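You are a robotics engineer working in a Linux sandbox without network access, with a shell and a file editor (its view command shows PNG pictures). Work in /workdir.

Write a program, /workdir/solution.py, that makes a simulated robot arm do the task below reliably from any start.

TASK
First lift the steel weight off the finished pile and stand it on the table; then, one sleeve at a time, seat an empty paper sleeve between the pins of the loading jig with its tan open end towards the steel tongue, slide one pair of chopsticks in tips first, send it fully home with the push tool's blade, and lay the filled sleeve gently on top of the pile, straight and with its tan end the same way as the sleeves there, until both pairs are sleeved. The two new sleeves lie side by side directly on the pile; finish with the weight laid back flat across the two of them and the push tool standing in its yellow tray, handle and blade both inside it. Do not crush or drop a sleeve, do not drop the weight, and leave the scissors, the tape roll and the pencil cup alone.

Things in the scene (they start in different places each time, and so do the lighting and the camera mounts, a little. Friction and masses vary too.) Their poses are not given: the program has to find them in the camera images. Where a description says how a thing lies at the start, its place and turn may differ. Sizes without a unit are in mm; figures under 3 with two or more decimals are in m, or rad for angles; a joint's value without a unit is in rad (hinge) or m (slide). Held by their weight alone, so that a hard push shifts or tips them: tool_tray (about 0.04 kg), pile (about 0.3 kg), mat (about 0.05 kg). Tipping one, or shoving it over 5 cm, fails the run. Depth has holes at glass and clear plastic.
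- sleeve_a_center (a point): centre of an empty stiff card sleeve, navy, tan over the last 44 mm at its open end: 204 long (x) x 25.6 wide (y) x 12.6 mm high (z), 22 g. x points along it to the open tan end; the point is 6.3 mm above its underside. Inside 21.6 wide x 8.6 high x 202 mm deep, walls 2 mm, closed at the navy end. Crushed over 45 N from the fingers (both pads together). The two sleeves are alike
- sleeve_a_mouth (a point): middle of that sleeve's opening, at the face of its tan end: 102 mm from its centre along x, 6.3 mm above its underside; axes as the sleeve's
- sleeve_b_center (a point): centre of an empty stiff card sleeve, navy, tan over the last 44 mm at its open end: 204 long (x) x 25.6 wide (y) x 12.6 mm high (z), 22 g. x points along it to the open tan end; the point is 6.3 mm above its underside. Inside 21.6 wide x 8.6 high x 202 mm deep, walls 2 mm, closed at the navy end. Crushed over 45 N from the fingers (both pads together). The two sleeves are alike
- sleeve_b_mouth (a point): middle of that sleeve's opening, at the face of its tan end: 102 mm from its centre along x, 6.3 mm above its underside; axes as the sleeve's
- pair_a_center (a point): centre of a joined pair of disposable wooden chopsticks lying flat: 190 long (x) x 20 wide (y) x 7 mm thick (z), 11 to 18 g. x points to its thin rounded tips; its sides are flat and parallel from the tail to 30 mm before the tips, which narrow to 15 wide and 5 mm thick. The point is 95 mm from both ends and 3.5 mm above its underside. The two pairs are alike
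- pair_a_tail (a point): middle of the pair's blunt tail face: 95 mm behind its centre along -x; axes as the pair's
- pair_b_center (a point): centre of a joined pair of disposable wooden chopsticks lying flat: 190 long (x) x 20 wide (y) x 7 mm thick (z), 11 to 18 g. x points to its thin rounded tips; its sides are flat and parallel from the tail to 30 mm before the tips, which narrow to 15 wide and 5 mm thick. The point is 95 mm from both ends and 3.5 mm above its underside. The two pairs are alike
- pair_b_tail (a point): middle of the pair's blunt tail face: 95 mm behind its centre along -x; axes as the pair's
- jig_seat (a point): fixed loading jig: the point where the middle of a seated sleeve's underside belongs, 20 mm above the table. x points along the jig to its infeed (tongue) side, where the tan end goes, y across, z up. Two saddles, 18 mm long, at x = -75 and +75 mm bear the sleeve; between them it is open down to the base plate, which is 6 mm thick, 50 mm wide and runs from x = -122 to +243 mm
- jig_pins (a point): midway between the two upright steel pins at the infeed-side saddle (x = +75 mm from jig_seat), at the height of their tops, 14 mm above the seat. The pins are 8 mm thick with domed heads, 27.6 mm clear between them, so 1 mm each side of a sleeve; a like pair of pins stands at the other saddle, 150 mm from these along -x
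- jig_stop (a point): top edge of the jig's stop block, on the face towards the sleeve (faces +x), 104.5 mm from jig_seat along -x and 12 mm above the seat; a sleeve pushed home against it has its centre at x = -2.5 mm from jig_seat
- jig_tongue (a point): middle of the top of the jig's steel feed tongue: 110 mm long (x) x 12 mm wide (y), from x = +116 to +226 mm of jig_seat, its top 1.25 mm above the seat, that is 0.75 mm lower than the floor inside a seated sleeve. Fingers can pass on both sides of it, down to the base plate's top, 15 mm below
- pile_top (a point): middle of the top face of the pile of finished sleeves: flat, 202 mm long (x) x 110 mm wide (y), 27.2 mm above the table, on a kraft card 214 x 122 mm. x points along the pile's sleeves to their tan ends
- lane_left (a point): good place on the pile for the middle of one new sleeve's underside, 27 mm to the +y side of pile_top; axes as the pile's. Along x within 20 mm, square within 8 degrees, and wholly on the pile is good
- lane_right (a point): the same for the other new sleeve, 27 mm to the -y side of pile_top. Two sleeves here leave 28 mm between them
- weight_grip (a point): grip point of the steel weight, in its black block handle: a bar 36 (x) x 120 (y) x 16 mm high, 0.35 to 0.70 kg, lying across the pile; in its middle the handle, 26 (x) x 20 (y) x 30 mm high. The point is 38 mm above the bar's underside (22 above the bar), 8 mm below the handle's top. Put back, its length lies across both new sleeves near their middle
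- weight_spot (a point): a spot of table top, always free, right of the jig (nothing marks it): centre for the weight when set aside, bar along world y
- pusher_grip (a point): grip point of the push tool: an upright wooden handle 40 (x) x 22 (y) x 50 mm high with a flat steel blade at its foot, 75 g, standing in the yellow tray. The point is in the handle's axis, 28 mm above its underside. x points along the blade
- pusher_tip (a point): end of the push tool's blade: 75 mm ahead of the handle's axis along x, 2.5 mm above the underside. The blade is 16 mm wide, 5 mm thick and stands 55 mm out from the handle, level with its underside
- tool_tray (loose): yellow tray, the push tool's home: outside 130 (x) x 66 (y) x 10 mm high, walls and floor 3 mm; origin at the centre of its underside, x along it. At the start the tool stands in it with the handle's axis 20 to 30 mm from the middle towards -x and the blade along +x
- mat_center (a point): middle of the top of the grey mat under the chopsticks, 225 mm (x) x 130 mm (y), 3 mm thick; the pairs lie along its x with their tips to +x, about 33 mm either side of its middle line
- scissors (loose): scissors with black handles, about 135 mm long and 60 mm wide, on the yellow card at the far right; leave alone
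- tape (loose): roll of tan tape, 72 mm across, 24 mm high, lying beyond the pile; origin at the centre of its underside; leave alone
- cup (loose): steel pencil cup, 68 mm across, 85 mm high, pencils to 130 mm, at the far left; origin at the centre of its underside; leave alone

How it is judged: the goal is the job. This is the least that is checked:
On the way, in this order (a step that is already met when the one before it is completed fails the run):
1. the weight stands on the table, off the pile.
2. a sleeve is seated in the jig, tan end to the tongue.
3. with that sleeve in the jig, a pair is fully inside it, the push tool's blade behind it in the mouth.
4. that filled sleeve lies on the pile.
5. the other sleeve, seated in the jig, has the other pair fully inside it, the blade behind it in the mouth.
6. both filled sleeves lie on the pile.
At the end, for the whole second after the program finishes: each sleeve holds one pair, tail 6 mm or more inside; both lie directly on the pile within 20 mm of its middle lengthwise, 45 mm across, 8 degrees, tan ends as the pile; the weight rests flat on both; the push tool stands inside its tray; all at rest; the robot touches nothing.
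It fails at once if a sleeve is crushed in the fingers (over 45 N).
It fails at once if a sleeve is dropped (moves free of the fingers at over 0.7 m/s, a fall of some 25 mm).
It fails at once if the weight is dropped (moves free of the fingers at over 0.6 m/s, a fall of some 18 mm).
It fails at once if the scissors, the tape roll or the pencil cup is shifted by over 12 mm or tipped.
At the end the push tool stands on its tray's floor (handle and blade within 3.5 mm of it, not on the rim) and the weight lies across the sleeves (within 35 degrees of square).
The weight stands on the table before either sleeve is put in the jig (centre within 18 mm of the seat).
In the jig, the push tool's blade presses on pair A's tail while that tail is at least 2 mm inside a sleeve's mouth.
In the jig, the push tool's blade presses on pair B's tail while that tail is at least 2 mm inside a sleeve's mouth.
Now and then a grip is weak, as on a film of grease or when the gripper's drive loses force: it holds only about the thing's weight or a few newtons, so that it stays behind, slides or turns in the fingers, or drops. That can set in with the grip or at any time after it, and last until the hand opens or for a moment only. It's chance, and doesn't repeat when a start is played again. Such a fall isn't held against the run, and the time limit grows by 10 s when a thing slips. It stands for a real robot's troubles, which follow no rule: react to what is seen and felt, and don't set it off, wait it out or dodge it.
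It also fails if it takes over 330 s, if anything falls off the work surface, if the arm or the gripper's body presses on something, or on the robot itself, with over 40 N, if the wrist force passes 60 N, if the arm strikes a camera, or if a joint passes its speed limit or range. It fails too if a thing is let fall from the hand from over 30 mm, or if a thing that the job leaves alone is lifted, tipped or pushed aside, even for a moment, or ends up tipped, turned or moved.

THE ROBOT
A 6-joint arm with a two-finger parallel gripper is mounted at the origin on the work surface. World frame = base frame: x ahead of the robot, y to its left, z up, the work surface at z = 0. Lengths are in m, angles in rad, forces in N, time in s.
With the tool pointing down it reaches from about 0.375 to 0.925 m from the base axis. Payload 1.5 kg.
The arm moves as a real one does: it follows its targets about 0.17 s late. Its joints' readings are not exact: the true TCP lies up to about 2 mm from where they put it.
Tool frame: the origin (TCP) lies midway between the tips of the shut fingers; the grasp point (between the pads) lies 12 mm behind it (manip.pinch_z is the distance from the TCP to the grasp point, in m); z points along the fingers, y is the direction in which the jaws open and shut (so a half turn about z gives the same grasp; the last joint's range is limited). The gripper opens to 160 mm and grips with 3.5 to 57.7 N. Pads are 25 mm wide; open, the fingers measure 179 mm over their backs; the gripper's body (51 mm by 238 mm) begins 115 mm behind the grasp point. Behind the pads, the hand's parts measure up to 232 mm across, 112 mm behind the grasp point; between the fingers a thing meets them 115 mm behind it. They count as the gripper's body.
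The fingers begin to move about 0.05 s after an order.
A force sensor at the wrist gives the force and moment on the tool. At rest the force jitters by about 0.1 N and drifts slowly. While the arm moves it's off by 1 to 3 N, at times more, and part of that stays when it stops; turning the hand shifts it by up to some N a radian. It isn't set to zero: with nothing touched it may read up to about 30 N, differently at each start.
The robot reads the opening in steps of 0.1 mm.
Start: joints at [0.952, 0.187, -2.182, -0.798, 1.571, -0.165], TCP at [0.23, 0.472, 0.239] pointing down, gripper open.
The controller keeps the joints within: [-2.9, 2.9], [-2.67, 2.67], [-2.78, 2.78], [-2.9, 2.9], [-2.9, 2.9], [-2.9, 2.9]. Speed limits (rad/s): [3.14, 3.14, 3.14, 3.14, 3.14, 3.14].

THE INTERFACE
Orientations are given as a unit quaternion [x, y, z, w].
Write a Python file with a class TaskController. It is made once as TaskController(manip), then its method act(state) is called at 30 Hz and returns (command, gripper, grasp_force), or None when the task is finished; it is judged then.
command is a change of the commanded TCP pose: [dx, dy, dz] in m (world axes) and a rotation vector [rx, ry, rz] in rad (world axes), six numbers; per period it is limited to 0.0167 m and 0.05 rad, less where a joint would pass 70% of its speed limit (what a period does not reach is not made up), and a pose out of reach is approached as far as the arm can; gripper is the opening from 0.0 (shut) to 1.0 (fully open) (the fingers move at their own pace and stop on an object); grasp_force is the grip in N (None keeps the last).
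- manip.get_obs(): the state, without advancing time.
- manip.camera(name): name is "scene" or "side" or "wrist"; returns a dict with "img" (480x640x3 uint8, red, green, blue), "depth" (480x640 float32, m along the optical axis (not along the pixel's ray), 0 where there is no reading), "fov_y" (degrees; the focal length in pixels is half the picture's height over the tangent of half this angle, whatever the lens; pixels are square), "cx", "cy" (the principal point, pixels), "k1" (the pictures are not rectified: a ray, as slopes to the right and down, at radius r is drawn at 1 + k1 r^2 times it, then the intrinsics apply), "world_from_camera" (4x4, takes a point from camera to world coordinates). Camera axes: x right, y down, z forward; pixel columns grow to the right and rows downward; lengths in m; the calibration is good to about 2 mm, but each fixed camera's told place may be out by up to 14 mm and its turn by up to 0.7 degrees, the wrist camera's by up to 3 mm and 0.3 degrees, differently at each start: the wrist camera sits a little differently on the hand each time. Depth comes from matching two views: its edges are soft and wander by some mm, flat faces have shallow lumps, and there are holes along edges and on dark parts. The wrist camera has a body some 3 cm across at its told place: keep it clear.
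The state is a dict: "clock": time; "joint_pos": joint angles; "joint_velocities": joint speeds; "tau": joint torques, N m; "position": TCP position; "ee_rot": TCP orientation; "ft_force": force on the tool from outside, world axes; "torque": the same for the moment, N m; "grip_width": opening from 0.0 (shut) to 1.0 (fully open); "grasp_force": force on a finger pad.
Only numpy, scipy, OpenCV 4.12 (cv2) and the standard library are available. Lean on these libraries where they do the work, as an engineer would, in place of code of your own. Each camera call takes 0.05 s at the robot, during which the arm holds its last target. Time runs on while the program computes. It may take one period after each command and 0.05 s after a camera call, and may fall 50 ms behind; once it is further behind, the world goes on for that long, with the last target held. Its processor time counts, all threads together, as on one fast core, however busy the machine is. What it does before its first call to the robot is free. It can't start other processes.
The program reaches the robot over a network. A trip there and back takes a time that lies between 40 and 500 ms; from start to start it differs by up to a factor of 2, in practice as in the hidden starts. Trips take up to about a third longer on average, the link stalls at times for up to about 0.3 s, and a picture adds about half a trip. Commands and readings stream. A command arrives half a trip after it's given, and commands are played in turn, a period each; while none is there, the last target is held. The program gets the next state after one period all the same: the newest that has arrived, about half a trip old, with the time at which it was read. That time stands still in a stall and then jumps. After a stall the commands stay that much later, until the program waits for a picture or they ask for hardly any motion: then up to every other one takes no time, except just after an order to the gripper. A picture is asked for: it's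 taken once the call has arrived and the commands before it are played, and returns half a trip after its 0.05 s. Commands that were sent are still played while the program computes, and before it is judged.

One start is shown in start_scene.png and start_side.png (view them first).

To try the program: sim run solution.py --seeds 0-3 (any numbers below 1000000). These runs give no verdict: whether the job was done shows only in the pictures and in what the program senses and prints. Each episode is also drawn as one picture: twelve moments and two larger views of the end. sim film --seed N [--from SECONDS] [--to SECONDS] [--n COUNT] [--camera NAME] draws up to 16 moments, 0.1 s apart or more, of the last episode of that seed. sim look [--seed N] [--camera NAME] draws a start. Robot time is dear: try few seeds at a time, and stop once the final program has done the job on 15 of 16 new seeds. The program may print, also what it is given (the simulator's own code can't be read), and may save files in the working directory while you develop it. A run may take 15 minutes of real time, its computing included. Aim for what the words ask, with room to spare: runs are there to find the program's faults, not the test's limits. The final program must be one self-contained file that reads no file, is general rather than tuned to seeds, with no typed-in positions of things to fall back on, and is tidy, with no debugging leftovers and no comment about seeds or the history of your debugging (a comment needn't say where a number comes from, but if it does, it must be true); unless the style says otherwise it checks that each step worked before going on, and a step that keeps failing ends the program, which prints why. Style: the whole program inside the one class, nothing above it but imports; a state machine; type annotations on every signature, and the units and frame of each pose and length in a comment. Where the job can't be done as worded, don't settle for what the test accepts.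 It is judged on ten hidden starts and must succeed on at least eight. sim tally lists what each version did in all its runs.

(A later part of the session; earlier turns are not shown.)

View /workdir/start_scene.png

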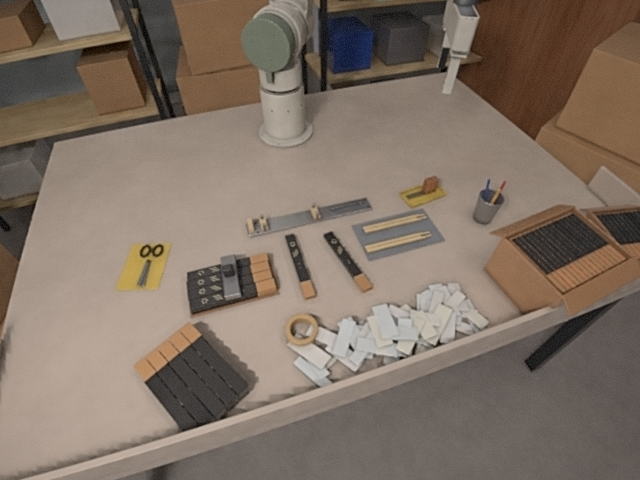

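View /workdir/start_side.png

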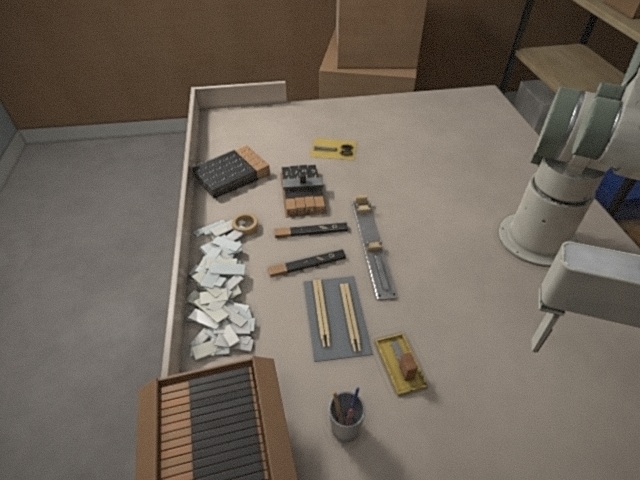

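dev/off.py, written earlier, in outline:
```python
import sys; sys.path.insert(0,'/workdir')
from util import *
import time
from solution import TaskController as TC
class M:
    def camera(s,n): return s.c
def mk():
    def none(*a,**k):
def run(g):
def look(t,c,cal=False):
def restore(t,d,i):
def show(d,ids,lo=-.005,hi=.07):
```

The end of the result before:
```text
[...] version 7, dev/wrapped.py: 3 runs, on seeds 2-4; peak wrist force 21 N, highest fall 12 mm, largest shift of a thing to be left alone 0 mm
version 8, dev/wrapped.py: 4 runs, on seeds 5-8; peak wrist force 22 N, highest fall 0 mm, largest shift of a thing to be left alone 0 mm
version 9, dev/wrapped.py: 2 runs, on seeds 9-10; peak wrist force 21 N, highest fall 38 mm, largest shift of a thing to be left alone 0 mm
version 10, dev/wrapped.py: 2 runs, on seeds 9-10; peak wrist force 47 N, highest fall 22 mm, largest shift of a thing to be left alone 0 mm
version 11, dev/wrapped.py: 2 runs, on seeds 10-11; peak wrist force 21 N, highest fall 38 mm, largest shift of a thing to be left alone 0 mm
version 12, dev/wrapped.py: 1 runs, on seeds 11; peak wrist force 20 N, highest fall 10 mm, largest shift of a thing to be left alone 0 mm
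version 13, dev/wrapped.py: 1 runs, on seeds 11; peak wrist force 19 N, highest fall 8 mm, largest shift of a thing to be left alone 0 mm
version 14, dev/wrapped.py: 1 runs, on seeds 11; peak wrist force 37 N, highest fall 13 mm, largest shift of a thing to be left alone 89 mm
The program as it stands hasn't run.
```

```bash
cd /workdir/dev && cat > a8.py <<'E'
from off import *
import glob,sys
for d in sorted(sum([glob.glob('data/%s_*'%a) for a in sys.argv[1:]],[])):
  d=d[5:]; t=mk(); C=[load(d+'/%03d.pkl'%i) for i in range(4 if d[0] in 'abcde' else 5)]; look(t,C[0],True)
  try: t._take_stock([look(t,c) for c in C[1:]])
  except Exception as e: print(d,repr(e)); continue
  p=t.pairs[1]
  g=t._offset(p.pose,z=-p.reach); F=t._frame(g); Q=(t.tall-F[:3,3])@F[:3,:3]
  D=np.linalg.norm(np.maximum(np.c_[np.abs(Q[:,:2])-t.BODY[:2],t.BODY[2]-Q[:,2]],0),axis=1)
  i=np.argsort(D)[:5]
  print(d,p.pose[:4].round(3),(D[i]*1000).round(),t.tall[i[0]].round(3),Q[i[0]].round(3), 'jig',t.jig[:4].round(2))
E
python3 a8.py c d e f g
```

View /workdir/start_scene.png

```text
c_78324 [0.629 0.296 0.01  1.596] [4. 4. 4. 4. 4.] [0.752 0.327 0.123] [ 0.027 -0.124  0.119] jig [ 0.45 -0.14  0.02  1.51]
c_85706 [0.646 0.273 0.01  1.714] [8. 8. 8. 8. 8.] [0.757 0.325 0.125] [ 0.036 -0.118  0.121] jig [ 0.45 -0.08  0.02  1.58]
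c_91351 [0.656 0.2   0.01  1.517] [99. 99. 99. 99. 99.] [0.736 0.321 0.11 ] [ 0.125 -0.073  0.106] jig [ 0.44 -0.08  0.02  1.51]
d_30221 Failure('a tool was not found')
d_32356 [0.603 0.275 0.01  1.415] [44. 44. 45. 45. 45.] [0.738 0.324 0.112] [ 0.07  -0.126  0.107] jig [ 0.46 -0.12  0.02  1.53]
d_63352 [0.633 0.235 0.01  1.6  ] [57. 57. 57. 57. 57.] [0.754 0.323 0.123] [ 0.085 -0.123  0.118] jig [ 0.43 -0.09  0.02  1.54]
d_68233 [0.623 0.176 0.01  1.56 ] [120. 120. 120. 120. 120.] [0.756 0.321 0.123] [ 0.147 -0.132  0.119] jig [ 0.43 -0.16  0.02  1.55]
e_19551 [0.595 0.264 0.01  1.55 ] [42. 42. 42. 42. 43.] [0.736 0.324 0.112] [ 0.063 -0.14   0.108] jig [ 0.42 -0.1   0.02  1.52]
e_34328 [0.63  0.291 0.01  1.79 ] [5. 5. 6. 6. 6.] [0.75  0.327 0.123] [ 0.009 -0.125  0.118] jig [ 0.44 -0.14  0.02  1.62]
f_19551 [0.595 0.264 0.01  1.552] [41. 42. 42. 42. 42.] [0.737 0.323 0.111] [ 0.061 -0.141  0.107] jig [ 0.42 -0.1   0.02  1.52]
f_34328 [0.63  0.292 0.01  1.79 ] [5. 5. 5. 5. 5.] [0.75  0.323 0.122] [ 0.004 -0.124  0.118] jig [ 0.44 -0.15  0.02  1.62]
g_19551 [0.595 0.264 0.01  1.552] [41. 42. 42. 42. 42.] [0.737 0.323 0.111] [ 0.061 -0.141  0.107] jig [ 0.42 -0.1   0.02  1.52]
g_39102 [0.603 0.218 0.01  1.623] [74. 74. 74. 74. 74.] [0.736 0.323 0.11 ] [ 0.098 -0.138  0.106] jig [ 0.43 -0.07  0.02  1.5 ]
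```

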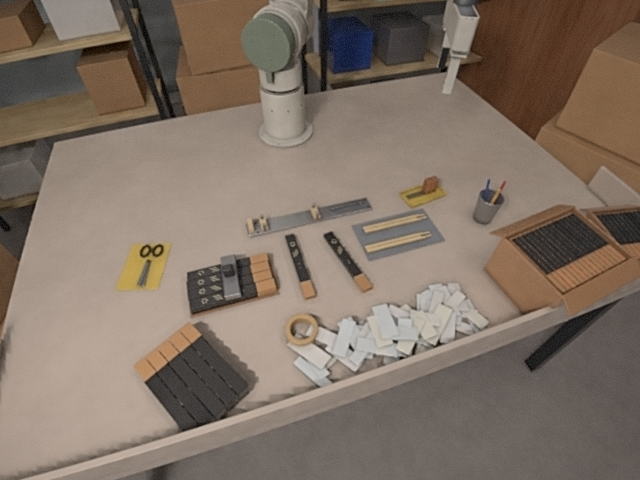

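```bash
cd /workdir && cat dev/mk.py; ls dev; cat dev/data/g_19551/log* | head -40
```

```text
# builds dev/wrapped.py = solution + logging subclass.  usage: mk.py TAG [STOP_STATE] [FAULTS]
import sys
tag=sys.argv[1]; stop=sys.argv[2] if len(sys.argv)>2 else ''; faults=sys.argv[3] if len(sys.argv)>3 else '[]'
src=open('/workdir/solution.py').read()
src+='''
import pickle, os, traceback, sys
Base=TaskController
class Tap:
    def __init__(s,m,o): s.m=m; s.o=o
    def camera(s,n):
        c=s.m.camera(n); o=s.o
        if o.dir is None:
            o.dir='/workdir/dev/data/%s_%%d'%%int(abs(o.state['ft_force'][0]*1e7)%%99991); os.makedirs(o.dir,exist_ok=True); print('DIR',o.dir)
        ctx={k:getattr(o,k) for k in ('hand','hold','jig','cycle','table_z','mount_fix','mount_fix_z','hand_from_camera')}
        ctx['held']=None if o.held is None else o.held.kind
        ctx['poses']=[p.pose for p in o.sleeves+o.pairs+[o.weight,o.tool,o.pile]]
        with open(o.dir+'/%%03d.pkl'%%o.n,'wb') as f: pickle.dump(dict(c,st=o.state,ctx=ctx),f)
        o.n+=1
        return c
def f(v): return np.array2string(np.asarray(v)*1000,precision=1,suppress_small=True,max_line_width=200)
class TaskController(Base):
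    def __init__(s,m):
        s.dir=None; s.n=0; s.log=[]; s.due=None; s.was=None; s.t0=0; s.drop=0; s.faults=dict(%s)
        Base.__init__(s,Tap(m,s))
    def say(s,*a): print('   %%.1f #%%d'%%(s.state['clock'],s.n-1),*a)
    def act(s,st):
        try: r=Base.act(s,st)
        except Exception: traceback.print_exc(file=sys.stdout); r=None
        s.log.append(np.r_[st['clock'],s.hand[:5],s._reading()[:5],st['ft_force'],st['grip_width']*.16,st['grasp_force'],s.gap,st['joint_velocities']])
        if s.held is not None and s.was is None: s.due=(s.faults.get(s.held.kind) or [None]).pop(0); s.t0=st['clock']
        s.was=s.held
        if r is not None and s.held is not None and s.due is not None and st['clock']-s.t0>s.due:
            s.due=None; s.drop=8; s.dg=(s.held.grip+0.012)/0.16; s.say('INJECT drop')
        if r is not None and s.drop: s.drop-=1; r=(r[0],s.dg,r[2])
        if r is None or len(s.log)%%600==0: np.save(s.dir+'/log.npy',np.array(s.log))
        return r
    def _take_stock(s,v):
        Base._take_stock(s,v); s.say('mount',f(s._pose(s.mount_fix)),'jig',f(s.jig),'park',f(s.parking))
        if %r=='survey': raise KeyError
    def _touch_table(s):
        yield from Base._touch_table(s); s.say('z fix',f(s.mount_fix_z))
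    def _locate(s,p):
        old=p.pose; v=yield from Base._locate(s,p); s.say('locate',p.kind,f(p.pose),'d',f(s._relative(old,p.pose))); return v
    def _measure_hold(s,v):
        old=s.hold.copy(); r=Base._measure_hold(s,v); lat=''
        p=s.held; face,ins=(s.blade,np.array([s.BLADE_X,0,s.BLADE_Z,0,0,0])) if p is s.tool else (p,np.zeros(6))
        q=s._compose(s._compose(v.hand,s.hold),ins); q2=s._fit_sides(v,face,q)
        if q2 is not None: lat=f(s._relative(q,q2)[[1,3]])
        s.say('hold',p.kind,r,'d',f(s.hold-old),'lat',lat); return r
    def _update_jig(s,v,turn=False):
        old=s.jig.copy(); Base._update_jig(s,v,turn); s.say('jig d',f(s._relative(old,s.jig)))
    def _press(s,d,stroke,lead=0.0012):
        h=s.hand.copy(); k=len(s.log); t=s.state['clock']; r=yield from Base._press(s,d,stroke,lead)
        F=np.array(s.log[k:])[:,11:14]; F=F-F[min(8,len(F)-1)]
        s.say('press',r,'of',f(stroke),'went',f((s.hand-h)[:3]@d),'in %%.1fs'%%(s.state['clock']-t),'Fmax',np.abs(F).max(0).round(1)); return r
'''%(tag,faults,stop)
open('/workdir/dev/wrapped.py','w').write(src)
a1.py
a2.py
a3.py
a4.py
a5.py
a6.py
a7.py
a8.py
data
ed.py
mk.py
off.py
out_d.txt
out_e.txt
out_f.txt
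out_g.txt
out_h.txt
out_i.txt
out_j.txt
probe0.py
probe1.py
util.py
v1.py
weak.py
wrapped.py
�NUMPY v {'descr': '<f8', 'fortran_order': False, 'shape': (6613, 23), }                                                      
        񫦮:��?=&�p���?��Q}��?r{����?        fP����?��nT���?�G,d��?��{nS��?@���n�?{eL��@�?�B�n<@����0@W�)�z�?                �,��G?ܰ� '%?*�ҽ�oh?�$���c�B�M`8?�7P�}r?      �?z�n{	�?S{
����? q5���?�J��`��?        }.�)U��?�����?l�r��?��*Q��? �΃ړ?}�&�i�@L�d�y<@!��̀"0@W�)�z�?                �1$n�@Ů�v �D�\vժi?�~�v�;t�Br�5�??K%%e��T�lxz�,C�?�ݑ@<$�?�Iܿ��?�]�h��?�e��?        c�2��?�������?���Б�?P/r�T��?@_N��?E[�~R@�;S��<@���,0@W�)�z�?                >wq�DV?�9y� �N?ax��Jm?ޔ���`�:9��CP��
�P
�5?aTR'���?���BgX�?J7����?B(}P��?�h�o��?        B�p����?�A����?BVz���?2Lu�c��?@��U��?�§�U@�4*̚}<@���%Z0@W�)�z�?                Z�"�Oc?�`�S�W?� e�b�\���� e?v#�D[=\?�4�VQ�I?�������?t�}d`��?�4e�e��?��}���?��(!`�?        �U�/��?��y����?��O���?WX!e��? ��^�̓?%�OE�H@�Y��I<@T�K20@��?.�?                ޼`�0aG���4/]?�p�q�T��	���b?��E{��U�.��� o<���#����?�mJ�S'�?����?3pXY�+�?�Dz$�?        �E����?j��W=��? C8�g��?D[�XX��?�����?��4��G@ {��rW<@Q*y53:0@��iڰ��?                \�k�!B�L-41�L�J�
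#�P�N)v��/n?��FQ�L��ϒ��D?��z6��?�XK
B��?�Z�ԳT�?S=��}�?Q��y��?        �c<�L��?��o����?�ee�Î�?���H���?�G��ԓ?�-3���@��^q<@�ۡ	)v0@�d�iW��?                4��FqU?��NV��G?	���:�e?����2W��4-��H?�?k�?�������?2<�7���?���g��?Έ��$��? d��#�?        σ�NE��?O~�����?�?�w��?�i�B��?�`���?N&�y^i@k�\�)�<@�Cy�=t0@��\��?                �����@3t�7͎�S!��?{?���7~�?B�ݘ�?�����?	�c��?h�NJ�/�?~#�(i��?���5)N�?v�J����?        9c��?��e���?߁32I��?�S�1��? �m�ڒ?���I�@5���<@,�h�vj/@��?�?                �(�禿#�@{y���`��ݘ?�!�s�?[yY3�]e?�VA�<�?��u���?�wk�e��?���8���??�[	���?1�T�ȋ�?        fO L89�?d�����?4�����?��:I��?�j��L�?j�����@��L�g=<@��f�r/@6�S �d�?                F}�6��R�=X�_��rRbĪ?���^Ǯ?��H�j]?���A!��?333333�?��4F�?�ֱ�J�?�M�� �?��t��.�?        I�"��?gZ����?{��m��?,�uF�?�S�`�V�?��Ȼa&@%G8�F=@���n��/@so$���?                Bz�?mH¿3��5�(����4hl7�?����?2�=�;f?��Q;�?io���T�?�<�9��?��X� �?2|˙�^�?
��%���?        w�+h]��?��X����?	��>�K�?ڡ6X?�?���$�?
�͵�@���5=@D:�g^}/@ģ�U�?                C�r�L�ɿm.������8^H"�?��1��?ҝ�Լ�_?z��2߯�?d]�Fx�?4��5-�?8['����?��IuL��?79�k
o�?        N_�f`�?��W���?=��!2��?|���D��? ÁVX��?��#k��@9���l<@��d1@c �ʟ�?                �<��ѿ*w�g�OĿ�tk�۷? 	�+�7�?0V�x��Y0%�V�?�������?�/�� ��?�b�mm�?�4�P���?dtD��?        d�(a��?W/�����?`�"��?�5��?��\�uG�?�$[���@V�v_��=@�gl�T1@���V�?                ����s�ԿBǙ"��ƿF�_�l�?��)�=�?�R���e)?���Ω0�?�j+����?ߨfe�?�ߜ3�#�?C�F,��?����$��?        �g;ꍤ�?���,T�?�X!�U�?���O	�? ��N��?
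�T��>	@��Q�k=@��y�2/@�VS�+�?                w�so
�׿�ʯ5;ȿ6#W�?��Y�%�?�/T�f�&����?�a��4��?4"3��?9���V��?���WX�?���>2O�?        ��pi2�?�s��?0
����?�[�_s �?��y&��?(���^n@r`3ֲ<@��;l-0@D��m�?                T�Mr�kڿ5ݰ}w�ɿ$�R[��?/��<�?�8�>�r�1��z��?      �?�������?�dpː�?�IC㯖�?�%�?��?        �W+�ś�? ��)���?��½�?���v��? 0��"c�?��T@Q�#��=@풐���0@���V��?                e�4��iܿ�0��-Xʿ0���!��?�m�r�|�?�����o����h��?�^)��?��,�r�?�&M@G�?T�����?aY�L��?        ��;Y��?�����?xyj�EL�?�V���?�c�%��?$���*�@E��g<@΃]��.@ភ���?                �y�NY�ݿ�7Õ@ʿ5s !H�?=�~4S?�?dm��Z�n��%$B��?��	h"�?5������?9釬���?�@�a�?H��Z/�?        5�:ꄀ�?f(�[SY�?N�2^��?�!�"�T�? v%Z��?�Ԁ#U�@��׳��<@��N���-@w�[]:�?                yD.bt޿АgTɿZ C��?Fvv���?omG��f�~jkB��?333333�?�e\�f�?���J)��?
_�u�Q�?�ǯΞ�?        ��#���?��R���?q����?ÿ� �? �,Lp�?Uןd@��l<e�<@~�>�p.@�,@��?                ��G%��޿O�dh �ǿ�M�y�,�?�/I����?�W�1��U���-��1�?Nё\�C�?��1����?�m��j�?d�<Q��?H%R<���?        B֫�jp�?Fù.���?؏�8N�?.9e��? �QH?S�*�f@|�@���<@D�e��!/@)�%Ȍ�?                �fN�߿Pr���ƿ��e����?�Ԡ�G�?���T�!��r��?K�=�U�?5����Z�?:08�!�?��,l��?�����?        �譗k��?�W(�r��?�w���D�?t�S?BW�? 2���3~? ��n�@��2�{=@;��$,@Rw$iM�?                �B�I߿Y���L�Ŀ_F
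T��?>�Cϋ�?�!��S?������?ffffff�?�s�#���?��r%���?t9��?�gU_�?        ���
�b�?y�U?�?0��ڂ�?�C� ��? �Ϛ}?�,B�u@7z͜�<@��&�-@z #�ґ�?                6�:-7߿Z��@��¿��2�?��[���?V�D�}�5?[��;�k�?�ŏ1w�?�얻�N�?崭����?uз�K�?X���8��?        \N"����?n^����?Ͷ����?�/����? myM}?"�NSa@��4c:�<@H�OSX/@�^�Z'�?                J�c�ME߿7�4�c��B�n��?B��~�?UpvWT����t��?�:pΈ�?6fcS���?:w�apD�?�,6�v��?��{nS��?        ���iU�?�m�í�?D���k��?A�~��@�? \�(}?|���J@_�1��X=@`�5�0@l68�S�?                >��~��޿Qh3B�����W8?��?4�=�K��?Ki��(U� �:���?�^)��?��/�B�?�9# ���?+������? ���>�?        ��)���?E��@��?���U<�?������? W���"}?�$��@��]K =@���_��.@M/1H�?                ţ���޿~qDz'f���:��gi�?LL\���?-�R_�B��C�$=��?�^)��?+�nl��?`����?��Sԛ�?����x��?        ��)���?E��@��?���U<�?������? W���"}?�$��@��]K =@���_��.@M/1H�?                ţ���޿~qDz'f���:��gi�?LL\���?-�R_�B��C�$=��?�^)��?��?0�?�����k�?���UA�?�c�~ۆ�?        ��)���?E��@��?���U<�?������? W���"}?�$��@��]K =@���_��.@M/1H�?                ţ���޿~qDz'f���:��gi�?LL\���?-�R_�B��C�$=��?�^)��?����Ҝ�?j�R*�?����x�? ���B�?        ��)���?E��@��?���U<�?������? W���"}?�$��@��]K =@���_��.@M/1H�?                ţ���޿~qDz'f���:��gi�?LL\���?-�R_�B��C�$=��?t�����?��>���?R���@��?Y���ک�?��ř��?        �?R���?^|�M�?Vm�J1�?_�>ޭ��? @����p?J�٠%Y!@A]�
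s:@8�=�V1@^���\?                ����Mֿ�����k���?:Q]�0��?9�3�K����A�Ce�?�Pk�w�?/l?�'L�?.zR�T��?�pU,{��?�97���?        iU%C� �?*��o�$�?r)��a�?�����? hMm�^?G���@�� �q�:@ %����1@^���L?                'g�(��Ϳ"�Ӳ*��ռ��,��?dj��*�?C�<����?���g�?      �?ڨ%�!��?Y�o���?�����?�&�|�̟?        >m@�q2�?�厉F
�?�&�XP��?0R����? L���>T?򢚎L�@�Z� ��;@�M�O{�1@^���<?                ���ܞYÿ�o��Yw��@�P�jҼ?BûI��?HY�L\�?������?O��e��?���O���?��J���?��0`�?�0�D�x�?        叆�N�?�����?0��tn��?�j�6��? N�A# f?��f���@�����;@����1@^���<?                ��������䣍�ֻ+� �? �a=MS�?�Ӎʡ?Y������?�J�4�?P�ѳ��?@���4r�?����? �$e	@|?        +�}��d�?�Æ���?-��ađ�?�ã��? ��6;z?l�t�M@1�;}%>@�lx�/@^���<?                #�	۹ǿې�ц������n�?�p���?	�i��?t6_�i��?�������?W�a:��?ʔʻ#j�? I���? h�U�a?        ����L��?xLh����?F-�hݜ�?Z&7��C�?���>���?�����@�nW�T=@�v����+@^���<?                =YV��пUy�^Md���<G��?��NyO�?����p��	�*�\�?��H.�!�?M�4��?��Jg�?|f�+�?  4���8?        �!O=��?�w�m�?mp�͹�?,��[me�?���Gf0�?�� w�@8�!f w=@ q]9�.@^���<?                ��~�h�Կ=q��E=��S��,�?;!�@h��? ՜~�z�`㝛���?&䃞ͪ�?�z�G��?ffffff�?��Q��?      �<        �x!�7�?�iL�7�?�������?���8N��? ��a6��?�&�x��@i���Zl<@ 
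R}r�/@^���<?                ]F�ֿ֯Zא�U�ր����?!��)�+�?�0���m����b>�?333333�?�z�G��?ffffff�?��Q��?      �<        �d�Ơ�?�����?L���#�?�N�S�7�?��i����?!I�g�L@b)�ul<@U��Ŕ�0@^���<?                N�P��׿��09�`�C6����?����%�?�dv��Ft�o~Qcf��?A��ǘ��?�z�G��?ffffff�?��Q��?      �<        3^V	�?�e׈���?�:g><d�?�N; ���? ��l�.�?�Sv(u�@m�\n�<@�wm�|e2@^���<?                Eo�E�y׿�E���l�c>.��?�mf���?�'^�g���p�}���?�}8gD�?�z�G��?ffffff�?��Q��?      �<        �/�i�y�?�}��-��?���.E��?��&����? �2��{w?��,$\�@�̽s$�;@�Eu�n[1@^���<?                �� ��տ��c���y?�n:;��?n�9{n�?8�Bg��u�l����?�������?�z�G��?ffffff�?��Q��?      �<        4�����?(�X\q`�?Yf����?.?i�[�? ��\GJp?h���@;�{ڃ~:@��1�2@^���<?                �Ľ@�zӿ��灏�?+6��[�?����i�?hB�a�A?���fL��?�|a2U�?�z�G��?ffffff�?��Q��?      �<        ∳.-�?T��'u2�?i�+��	�?�x���? ^W��g?�2�{˧@�ULY:@����j	1@^���<?                ���ߗпCw�ˆ�?h*�4I�?Yi^�$�?��1��/a�Q�O���?Y�� ��?�z�G��?ffffff�?��Q��?      �<        �E��o�?&�5
�?I����+�?�x^U��? ����c?n�� ׿@��Z9Ea;@�HG�1@^���<?                <S��$Qʿ7���r�?*��,���?V�/�[H�?�=��үb�]:/(��?ffffff�?�z�G��?ffffff�?��Q��?      �<        �E�W��?9����?-���2D�?�_r� M�? ��wed?�*���@���e��;@z�I0�0@^���<?                ���A�ÿƼ2}�Ɠ?�f����?��Υ���?6A�T��m?�}!R-��?t�����?�z�G��?ffffff�?��Q��?      �<        =��`��?�������?�&�J%T�?6�0�g�? >��%gg?0��MRD@!";�<@:�0@^���<?                B��S�뻿01��~�?�9Kw���?ou��I�?2f���k?d����?�Pk�w�?�z�G��?ffffff�?��Q��?      �<        t$u��?N_���?0&Mc^�?�\\���? �
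�Q�j?�hi�@~�&�®;@V��90@^���<?                �WF�X���n���m�?-5�HR	�?�_�2�?�|RL�q?�8>�D�?      �?�z�G��?ffffff�?��Q��?      �<        ]��:���?1�QQD��?x���ce�?f+� i�? �hw
Om?.�#s\�@ɸz��<@���e�Z0@^���<?                �y��}����JQ̃?~����;�?�~��*�?������u?�-J�^�?O��e��?�z�G��?ffffff�?��Q��?      �<        H%O���?�����?ؼ��%k�?P�ͷ��? J�%�/n?FLE�B6@��&"�<@�i�	0@^���<?                �G��z���C�(5vMs?��dM-�?�~[瓡?t�}�V?�}*�(�?�J�4�?�z�G��?ffffff�?��Q��?      �<        S�=܋��?��'���?�Bqmep�?w%�i�y? ��)�^m?��iӱ&@Z��+\<@jt�]0@^���<?                �Ix�]������i?v�3�?:��r�?f�I0�f?�� �x�?�������?�z�G��?ffffff�?��Q��?      �<        �����?V��UB��?���u�?~��ܡr? $�&C>k?5-��}@��X�<@�t���B0@^���<?                :���`��#m��P?��@�T �?�d�`�?��6�a�E?�y�=Ƣ?��H.�!�?�z�G��?ffffff�?��Q��?      �<        ����� �?wy�ش�?7<��lz�?��a��k? �8�fh?\��ɟa@O3��ٗ<@��9m0@^���<?                ���.��4?U�_FA?d����1�?�a!;d�{?�4y�SPm?7���.�?&䃞ͪ�?�z�G��?ffffff�?��Q��?      �<        �0<դ�?3�1�ö�?-~?�'�?-���mf? r�6}+e?;R�P @ �4�d�<@����g0@^���<?                	�O5�d?R��AB8,�<^�I@�?�%��7�v?ǅ�#W?�tR?333333�?�z�G��?ffffff�?��Q��?      �<        ?���p�?)�����?:w��X��?-c�i�a? $���b?�Ƒch�@ &�}��<@�,TJ>?0@^���<?                1����Z?�9@òEX?m��A�߉?�<�OnT\?������a?�Q�	?p�?A��ǘ��?�z�G��?ffffff�?��Q��?      �<        �[b	�?���@���?���*��?��0T�0^? \��e^?���$1@�h'���<@=d(&|Y0@^���<?                T%�Y�_?���w�B��-���? ]d���l��؋�Y?����[�?�}8gD�?�z�G��?ffffff�?��Q��?      �<        �_R�?�����?��m���?���0H�Y? ��_��Y?��k#G�@�^g<��<@�]�vw0@^���<?                `L��L,h�T��_���.���?-��J?]o�-��T?�-�5,�t?�������?�z�G��?ffffff�?��Q��?      �<        ��0�z�?��� ���?��PW��?�J19nV? ,H��}U?��@�ɞ��<@��^�'<0@^���<?                e&\��Z�R�)Cs�b?�Y��<~?W����Y?4Q�^N�a�R��g-&q?�|a2U�?�z�G��?ffffff�?��Q��?      �<        �O�?VL�#��?Bav0��?C��{��S? ��%�yR?�'N:@�Oa�<@]$���B0@^���<?                �Y}Jg� ����D?"~ϫz?�2gnF?�t�@7e?ռ�D��y?Y�� ��?�z�G��?ffffff�?��Q��?      �<        ���t��?KiMm��?��CD���?���P? ��c�P?���Ld@3Oc��<@����Q0@^���<?                _���u�z���tū�'Qx?���$B�Y?6�C1�5?���@�@�333333 @�z�G��?ffffff�?��Q��?      �<        �&q�v�?�F��k��?���P��?J`��L? 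 MQB.M?]��@�-u��<@.C6��*0@^���<?                ����.�T�2��_�a�G��mec?s���{@�L{��G�"?���71UO��ڊ�ew @�z�G��?ffffff�?��Q��?      �<        �����?fO9�.��?mOt����?txaY"jH? �H:��I?����@H(X?�<@v����>0@^���<?                .���x�=�����H?��t�;w?�ŉĺ�/?f5����L�G+�bf?yX�5ͻ @�z�G��?ffffff�?��Q��?      �<        g�=�?-�*���?���ߒ�?]��vD?  ��9�F?��!�In@�;�0��<@k�Ͽ� 0@^���<?                b�t��nj�e�5	f�NPJ�bPV?�$5�*�4�L|�0�G��)��I�P?      @�z�G��?ffffff�?��Q��?      �<        �f�g�?�����?�k����?�%&�@? x� )LD?+�O9I@\鬩�<@2�� Z10@^���<?                ������[��c?��$T?�1�tIh?x� �"Ld?��
#�7�D��g:?��W�2D@�z�G��?ffffff�?��Q��?      �<        p��*c�?v��.g��?'�/�?��?	d�Ux;?  �FQB?�Z3@���\�<@���^0@^���<?                q�x�#d����I�� �M��='�d?:����8?�H'P@�,�RH��M?F%u��@�z�G��?ffffff�?��Q��?      �<        '?�F�?f#��,��?�'��ϔ�?��y|�6? �1�N}@?yW���^@���<@����%0@^���<?                Ŏ�V�"i��w6���8?j�(�m?���/�/g���܈@?��z�K�������@�z�G��?ffffff�?��Q��?      �<        ?�Z��?,�S��?_���X��?�'j�i1?  
!�l=?l��Mc�@<�
���<@��%��/0@^���<?                �w�V�X?z���yD��Jw��9W?:0��%�D?d���]��,�>�ID�Tt$��@�z�G��?ffffff�?��Q��?      �<        �����?(mn5���?ؿ�M���?#�qo�)? 0��o;?q���+6@�V�֮n<@qmz�M0@^���<?                da4|H4��mWH7?�����X?p��1i�>S�����F���ϠP�-?�A�fU@�z�G��?ffffff�?��Q��?      �<        ��8�J�?�`�����?q�R{��?�A�:{#? ���`�8?�3�:�t@?L���<@̔1�mY0@^���<?                ƛ�GO�
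�P�0n?�F:����^?ɏ8RB3h?xm�J��a?�#g��N?������@�z�G��?ffffff�?��Q��?      �<        ��{µ�?O���d��?Ŀ��V��?��{��? ���#s7?z��X@�G����<@Q� \�30@^���<?                �3���`�
���E�����`�R?�����f?����&�@?����D�p? A�c��@�z�G��?ffffff�?��Q��?      �<        1n��?��8�I��?(�%x���?iks=.? 0�d �5?� �_��@SǥԷ�<@JK�T�B0@^���<?                �Eb�k�P�UTE�_�~"	�?G?a1���c�������D����jZ?��3"@�z�G��?ffffff�?��Q��?      �<        �A��n�?~C�.��?���{ܖ�?�E}���? �ؼ�4?	羈��@��^��<@�z��M0@^���<?                v�-A�VY��/Jp�U?66n"ٹI?��~D�"6?# �b>?F���pJ�ffffff@�z�G��?ffffff�?��Q��?      �<        %ҋ|��?��f�+��?Թ���?���Q���> �辤3?T�KS@��U��<@�\�-0@^���<?                �ކ�c�F*Ӹ46F?��=Q�k�z$�T�T?~�#_�Q��WN�ʊ�>��0��@�z�G��?ffffff�?��Q��?      �<        �
���?*Nb���?��C.��?�{E���> �=��#2?M	2W@pZ��m�<@�f;Fr!0@^���<?                Y�ft�j�ZGñ��X��BK�Z?k���OP?��)���A?j����d?���h �@�z�G��?ffffff�?��Q��?      �<        ���]�?�#��?�m�!R��?���2b� �x�I1?Ƈ.�@��>i&�<@%R��Y0@^���<?                �])W�Ub? �T)��F��ͧjc?sawij`�A;Xn�_?g�����P�333333@�z�G��?ffffff�?��Q��?      �<        �h�2�?D����?�G9�h��?�V�� П���0?�!���@���˷�<@��)��I0@^���<?                ��
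JU!�������;c����S�wʱu��c?0��Z4?#�����d?�ڊ�ew@�z�G��?ffffff�?��Q��?      �<        #<!E�?v`J���?�(I]���?�v*���� �.b�/?�G�CY@b�N�<@%�ȝVU0@^���<?                ��-��N?��;�_��f��N�|���J!?:��oqaK?��/Ϩ�O?yX�5ͻ@�z�G��?ffffff�?��Q��?      �<        ����T�?��y��?�R'����?:p![��� �,o<�.?ɭ� !�@���a�<@O�k�H0@^���<?                {��g��Y��V
��[?�ڢ�a0_?tc��Cia?�}h�J����@�W?      @�z�G��?ffffff�?��Q��?      �<        |ʗa�?_<���?��e���?�$�zEc �  �[z/?)(J�@Ɏ{d��<@��\vI0@^���<?                y��GӍ!?̾5��^c�rY��7hH?~M��2I#?�6�mPP?�N�	�@U���W�2D@�z�G��?ffffff�?��Q��?      �<        lr�oq�?��X��?(�����?�E���� `c��.?�	��Y@�W��$�<@���.0@^���<?                �@���
=���Y��R?���9�k������U��hG�HA�տg=T�F%u��@�z�G��?ffffff�?��Q��?      �<        ��z��?Y� I��?Ni@Rŗ�?�g#��� `�b�,?v�f��@5�\!V�<@�w2�G0@^���<?                ��,	V^�$ ��@F�R-j�q-?V��&� ��DZGH?in�v��!?������@�<6���?�I�j��?<<�����?R(�I��        !}�2��?��t%��?Vr����?+f��/�  yK)-?S��8@�0Z��<@E.���P0@^���<?                ḛ^jK�z=O�=?�b7�R�:ڎ��e�&~�^�+B?�?UM�Tt$��@a|�[��?��;,��?�go�?��B����        9�l|��?�����?�UЁǗ�?����� �/y�,?~�)Zb@��f�<@�����I0@^���<?                ��V�
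^Z��	#G	f��4��}I?ޘ8S��??�T� ��)��^���^ ?�A�fU@�{	���?��PI��?��G�?��A���        yw�`��?z����?J%�ח�?6:��%v� �A��+?��
�� @/r5]�<@"��pj0@^���<?                ���ta��E@�oDB?�	��n)L?�L"	P?Ή�{B'?:ϼf�V<�������@���7��?l�� _m�?9g�D�(�?��;��ʾ        Y�a���?4���?�l5�ݗ�?��_`�  @�~�+?���@3"�a�<@��a4>D0@^���<?                4�U�T� ��K�g���"Y��a�� �ۺ3��H?	T:?;�aF�`b� A�c��@�z�G��?ffffff�?��Q��?      �<        �,?З�?�}�:$��?	D����?�ߩ��� `�-4�,?��(N4�@,�G=�<@ҔMS�P0@^���<?                ~Yx��K��:,-��b?L.r�BR?!�!	�|b?�N��p&?��K��";?��3"@�z�G��?ffffff�?��Q��?      �<        C�-{%�?�����?g�$����?B%­Ԙ� ��T�;$?�C4%�@���vD�<@��+\L0@^���<?                |����(l��u�iD��W����,Rz�ߛ����/u?�}��N�c�ffffff@�z�G��?ffffff�?��Q��?      �<        ��C� �?��;���?��L�`��?H����8� �\+��L�K����d@��1���<@R$O�ٽ0@^���<?                ����̋��"+�?���"^A��#>Ď������LR?T�@�����0��@�z�G��?ffffff�?��Q��?      �<        �P
2�"�?q�����?�A��Ɏ�?!��?02� 2�|9b�d͏��@N�]SCi=@z=���1@^���<?                ��a.\��:&g>�*���a���u��	N¿j�C4QKy��>�ݚ����h �@�z�G��?ffffff�?��Q��?      �<        &yD7]�?�$~/��?� �� x�?
�@�j6� 0d��b�^˅(�@����^=@	�4@�V1@^���<?                v[r5j���0j��z��d��5�Uǿ�?�&T���i4�l'c����ܕ�333333@�z�G��?ffffff�?��Q��?      �<        젏���?1�����?�I��V�?�i�O7:� ��ާ<�l���@`۵_�<@�z���/@^���<?                'S��H��mq���I�� ���ǿw�ٓӴ��Ф��,?�=Q��ܔ��ڊ�ew@�z�G��?ffffff�?��Q��?      �<        �����?Y�d��|�?�45�?/��� �;� 8���`?M�q�@k�4
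T<@�z�x.@^���<?                8�fL{-�����0��vA�wΤÿ}���<�����5J\����k�I��yX�5ͻ@L��j%��?a�@:Qe�?T+���?��B#���<        d�q���?i!fn�?�?��?�Z).>� �� o?݁+!�@J���o�;@���EG�-@^���<?                ��|&���E�8�U��|<in���ɳ�e����+G[��({6����      
@�nOG��?]��&`�?�č��?яO��<        ��C����?O�a��j�?Y�$�?�඀ӏ2� @�4i�"��6�&�@s+�֬<@�o
��0@^���<?                !.��@��cn	܃�Rn��­[?�t]�Ԑ�W~\o��T�9��e#xf���W�2D
@{�D���?%�)a�R�?^N��?���]��<        ��W����?��{;k�?�QQ'�?N��Ց,� ��Ox�A�SL�3@�2��͖<@�c�]�0@^���<?                ~!W��s&I��q�]K�ڡb��j�8�a���Mi�_?)�����M�F%u��
@�;�^�?q�Y	d8�?mI����?7��.��<        ]������?TV`��j�?�?�q�&�?�&>���$� Hi#@�@�r�߮��@�����<@���te0@^���<?                �I��^?n;B�4yi��W �)W��	�T64?� �4:AS���lBY�������
```

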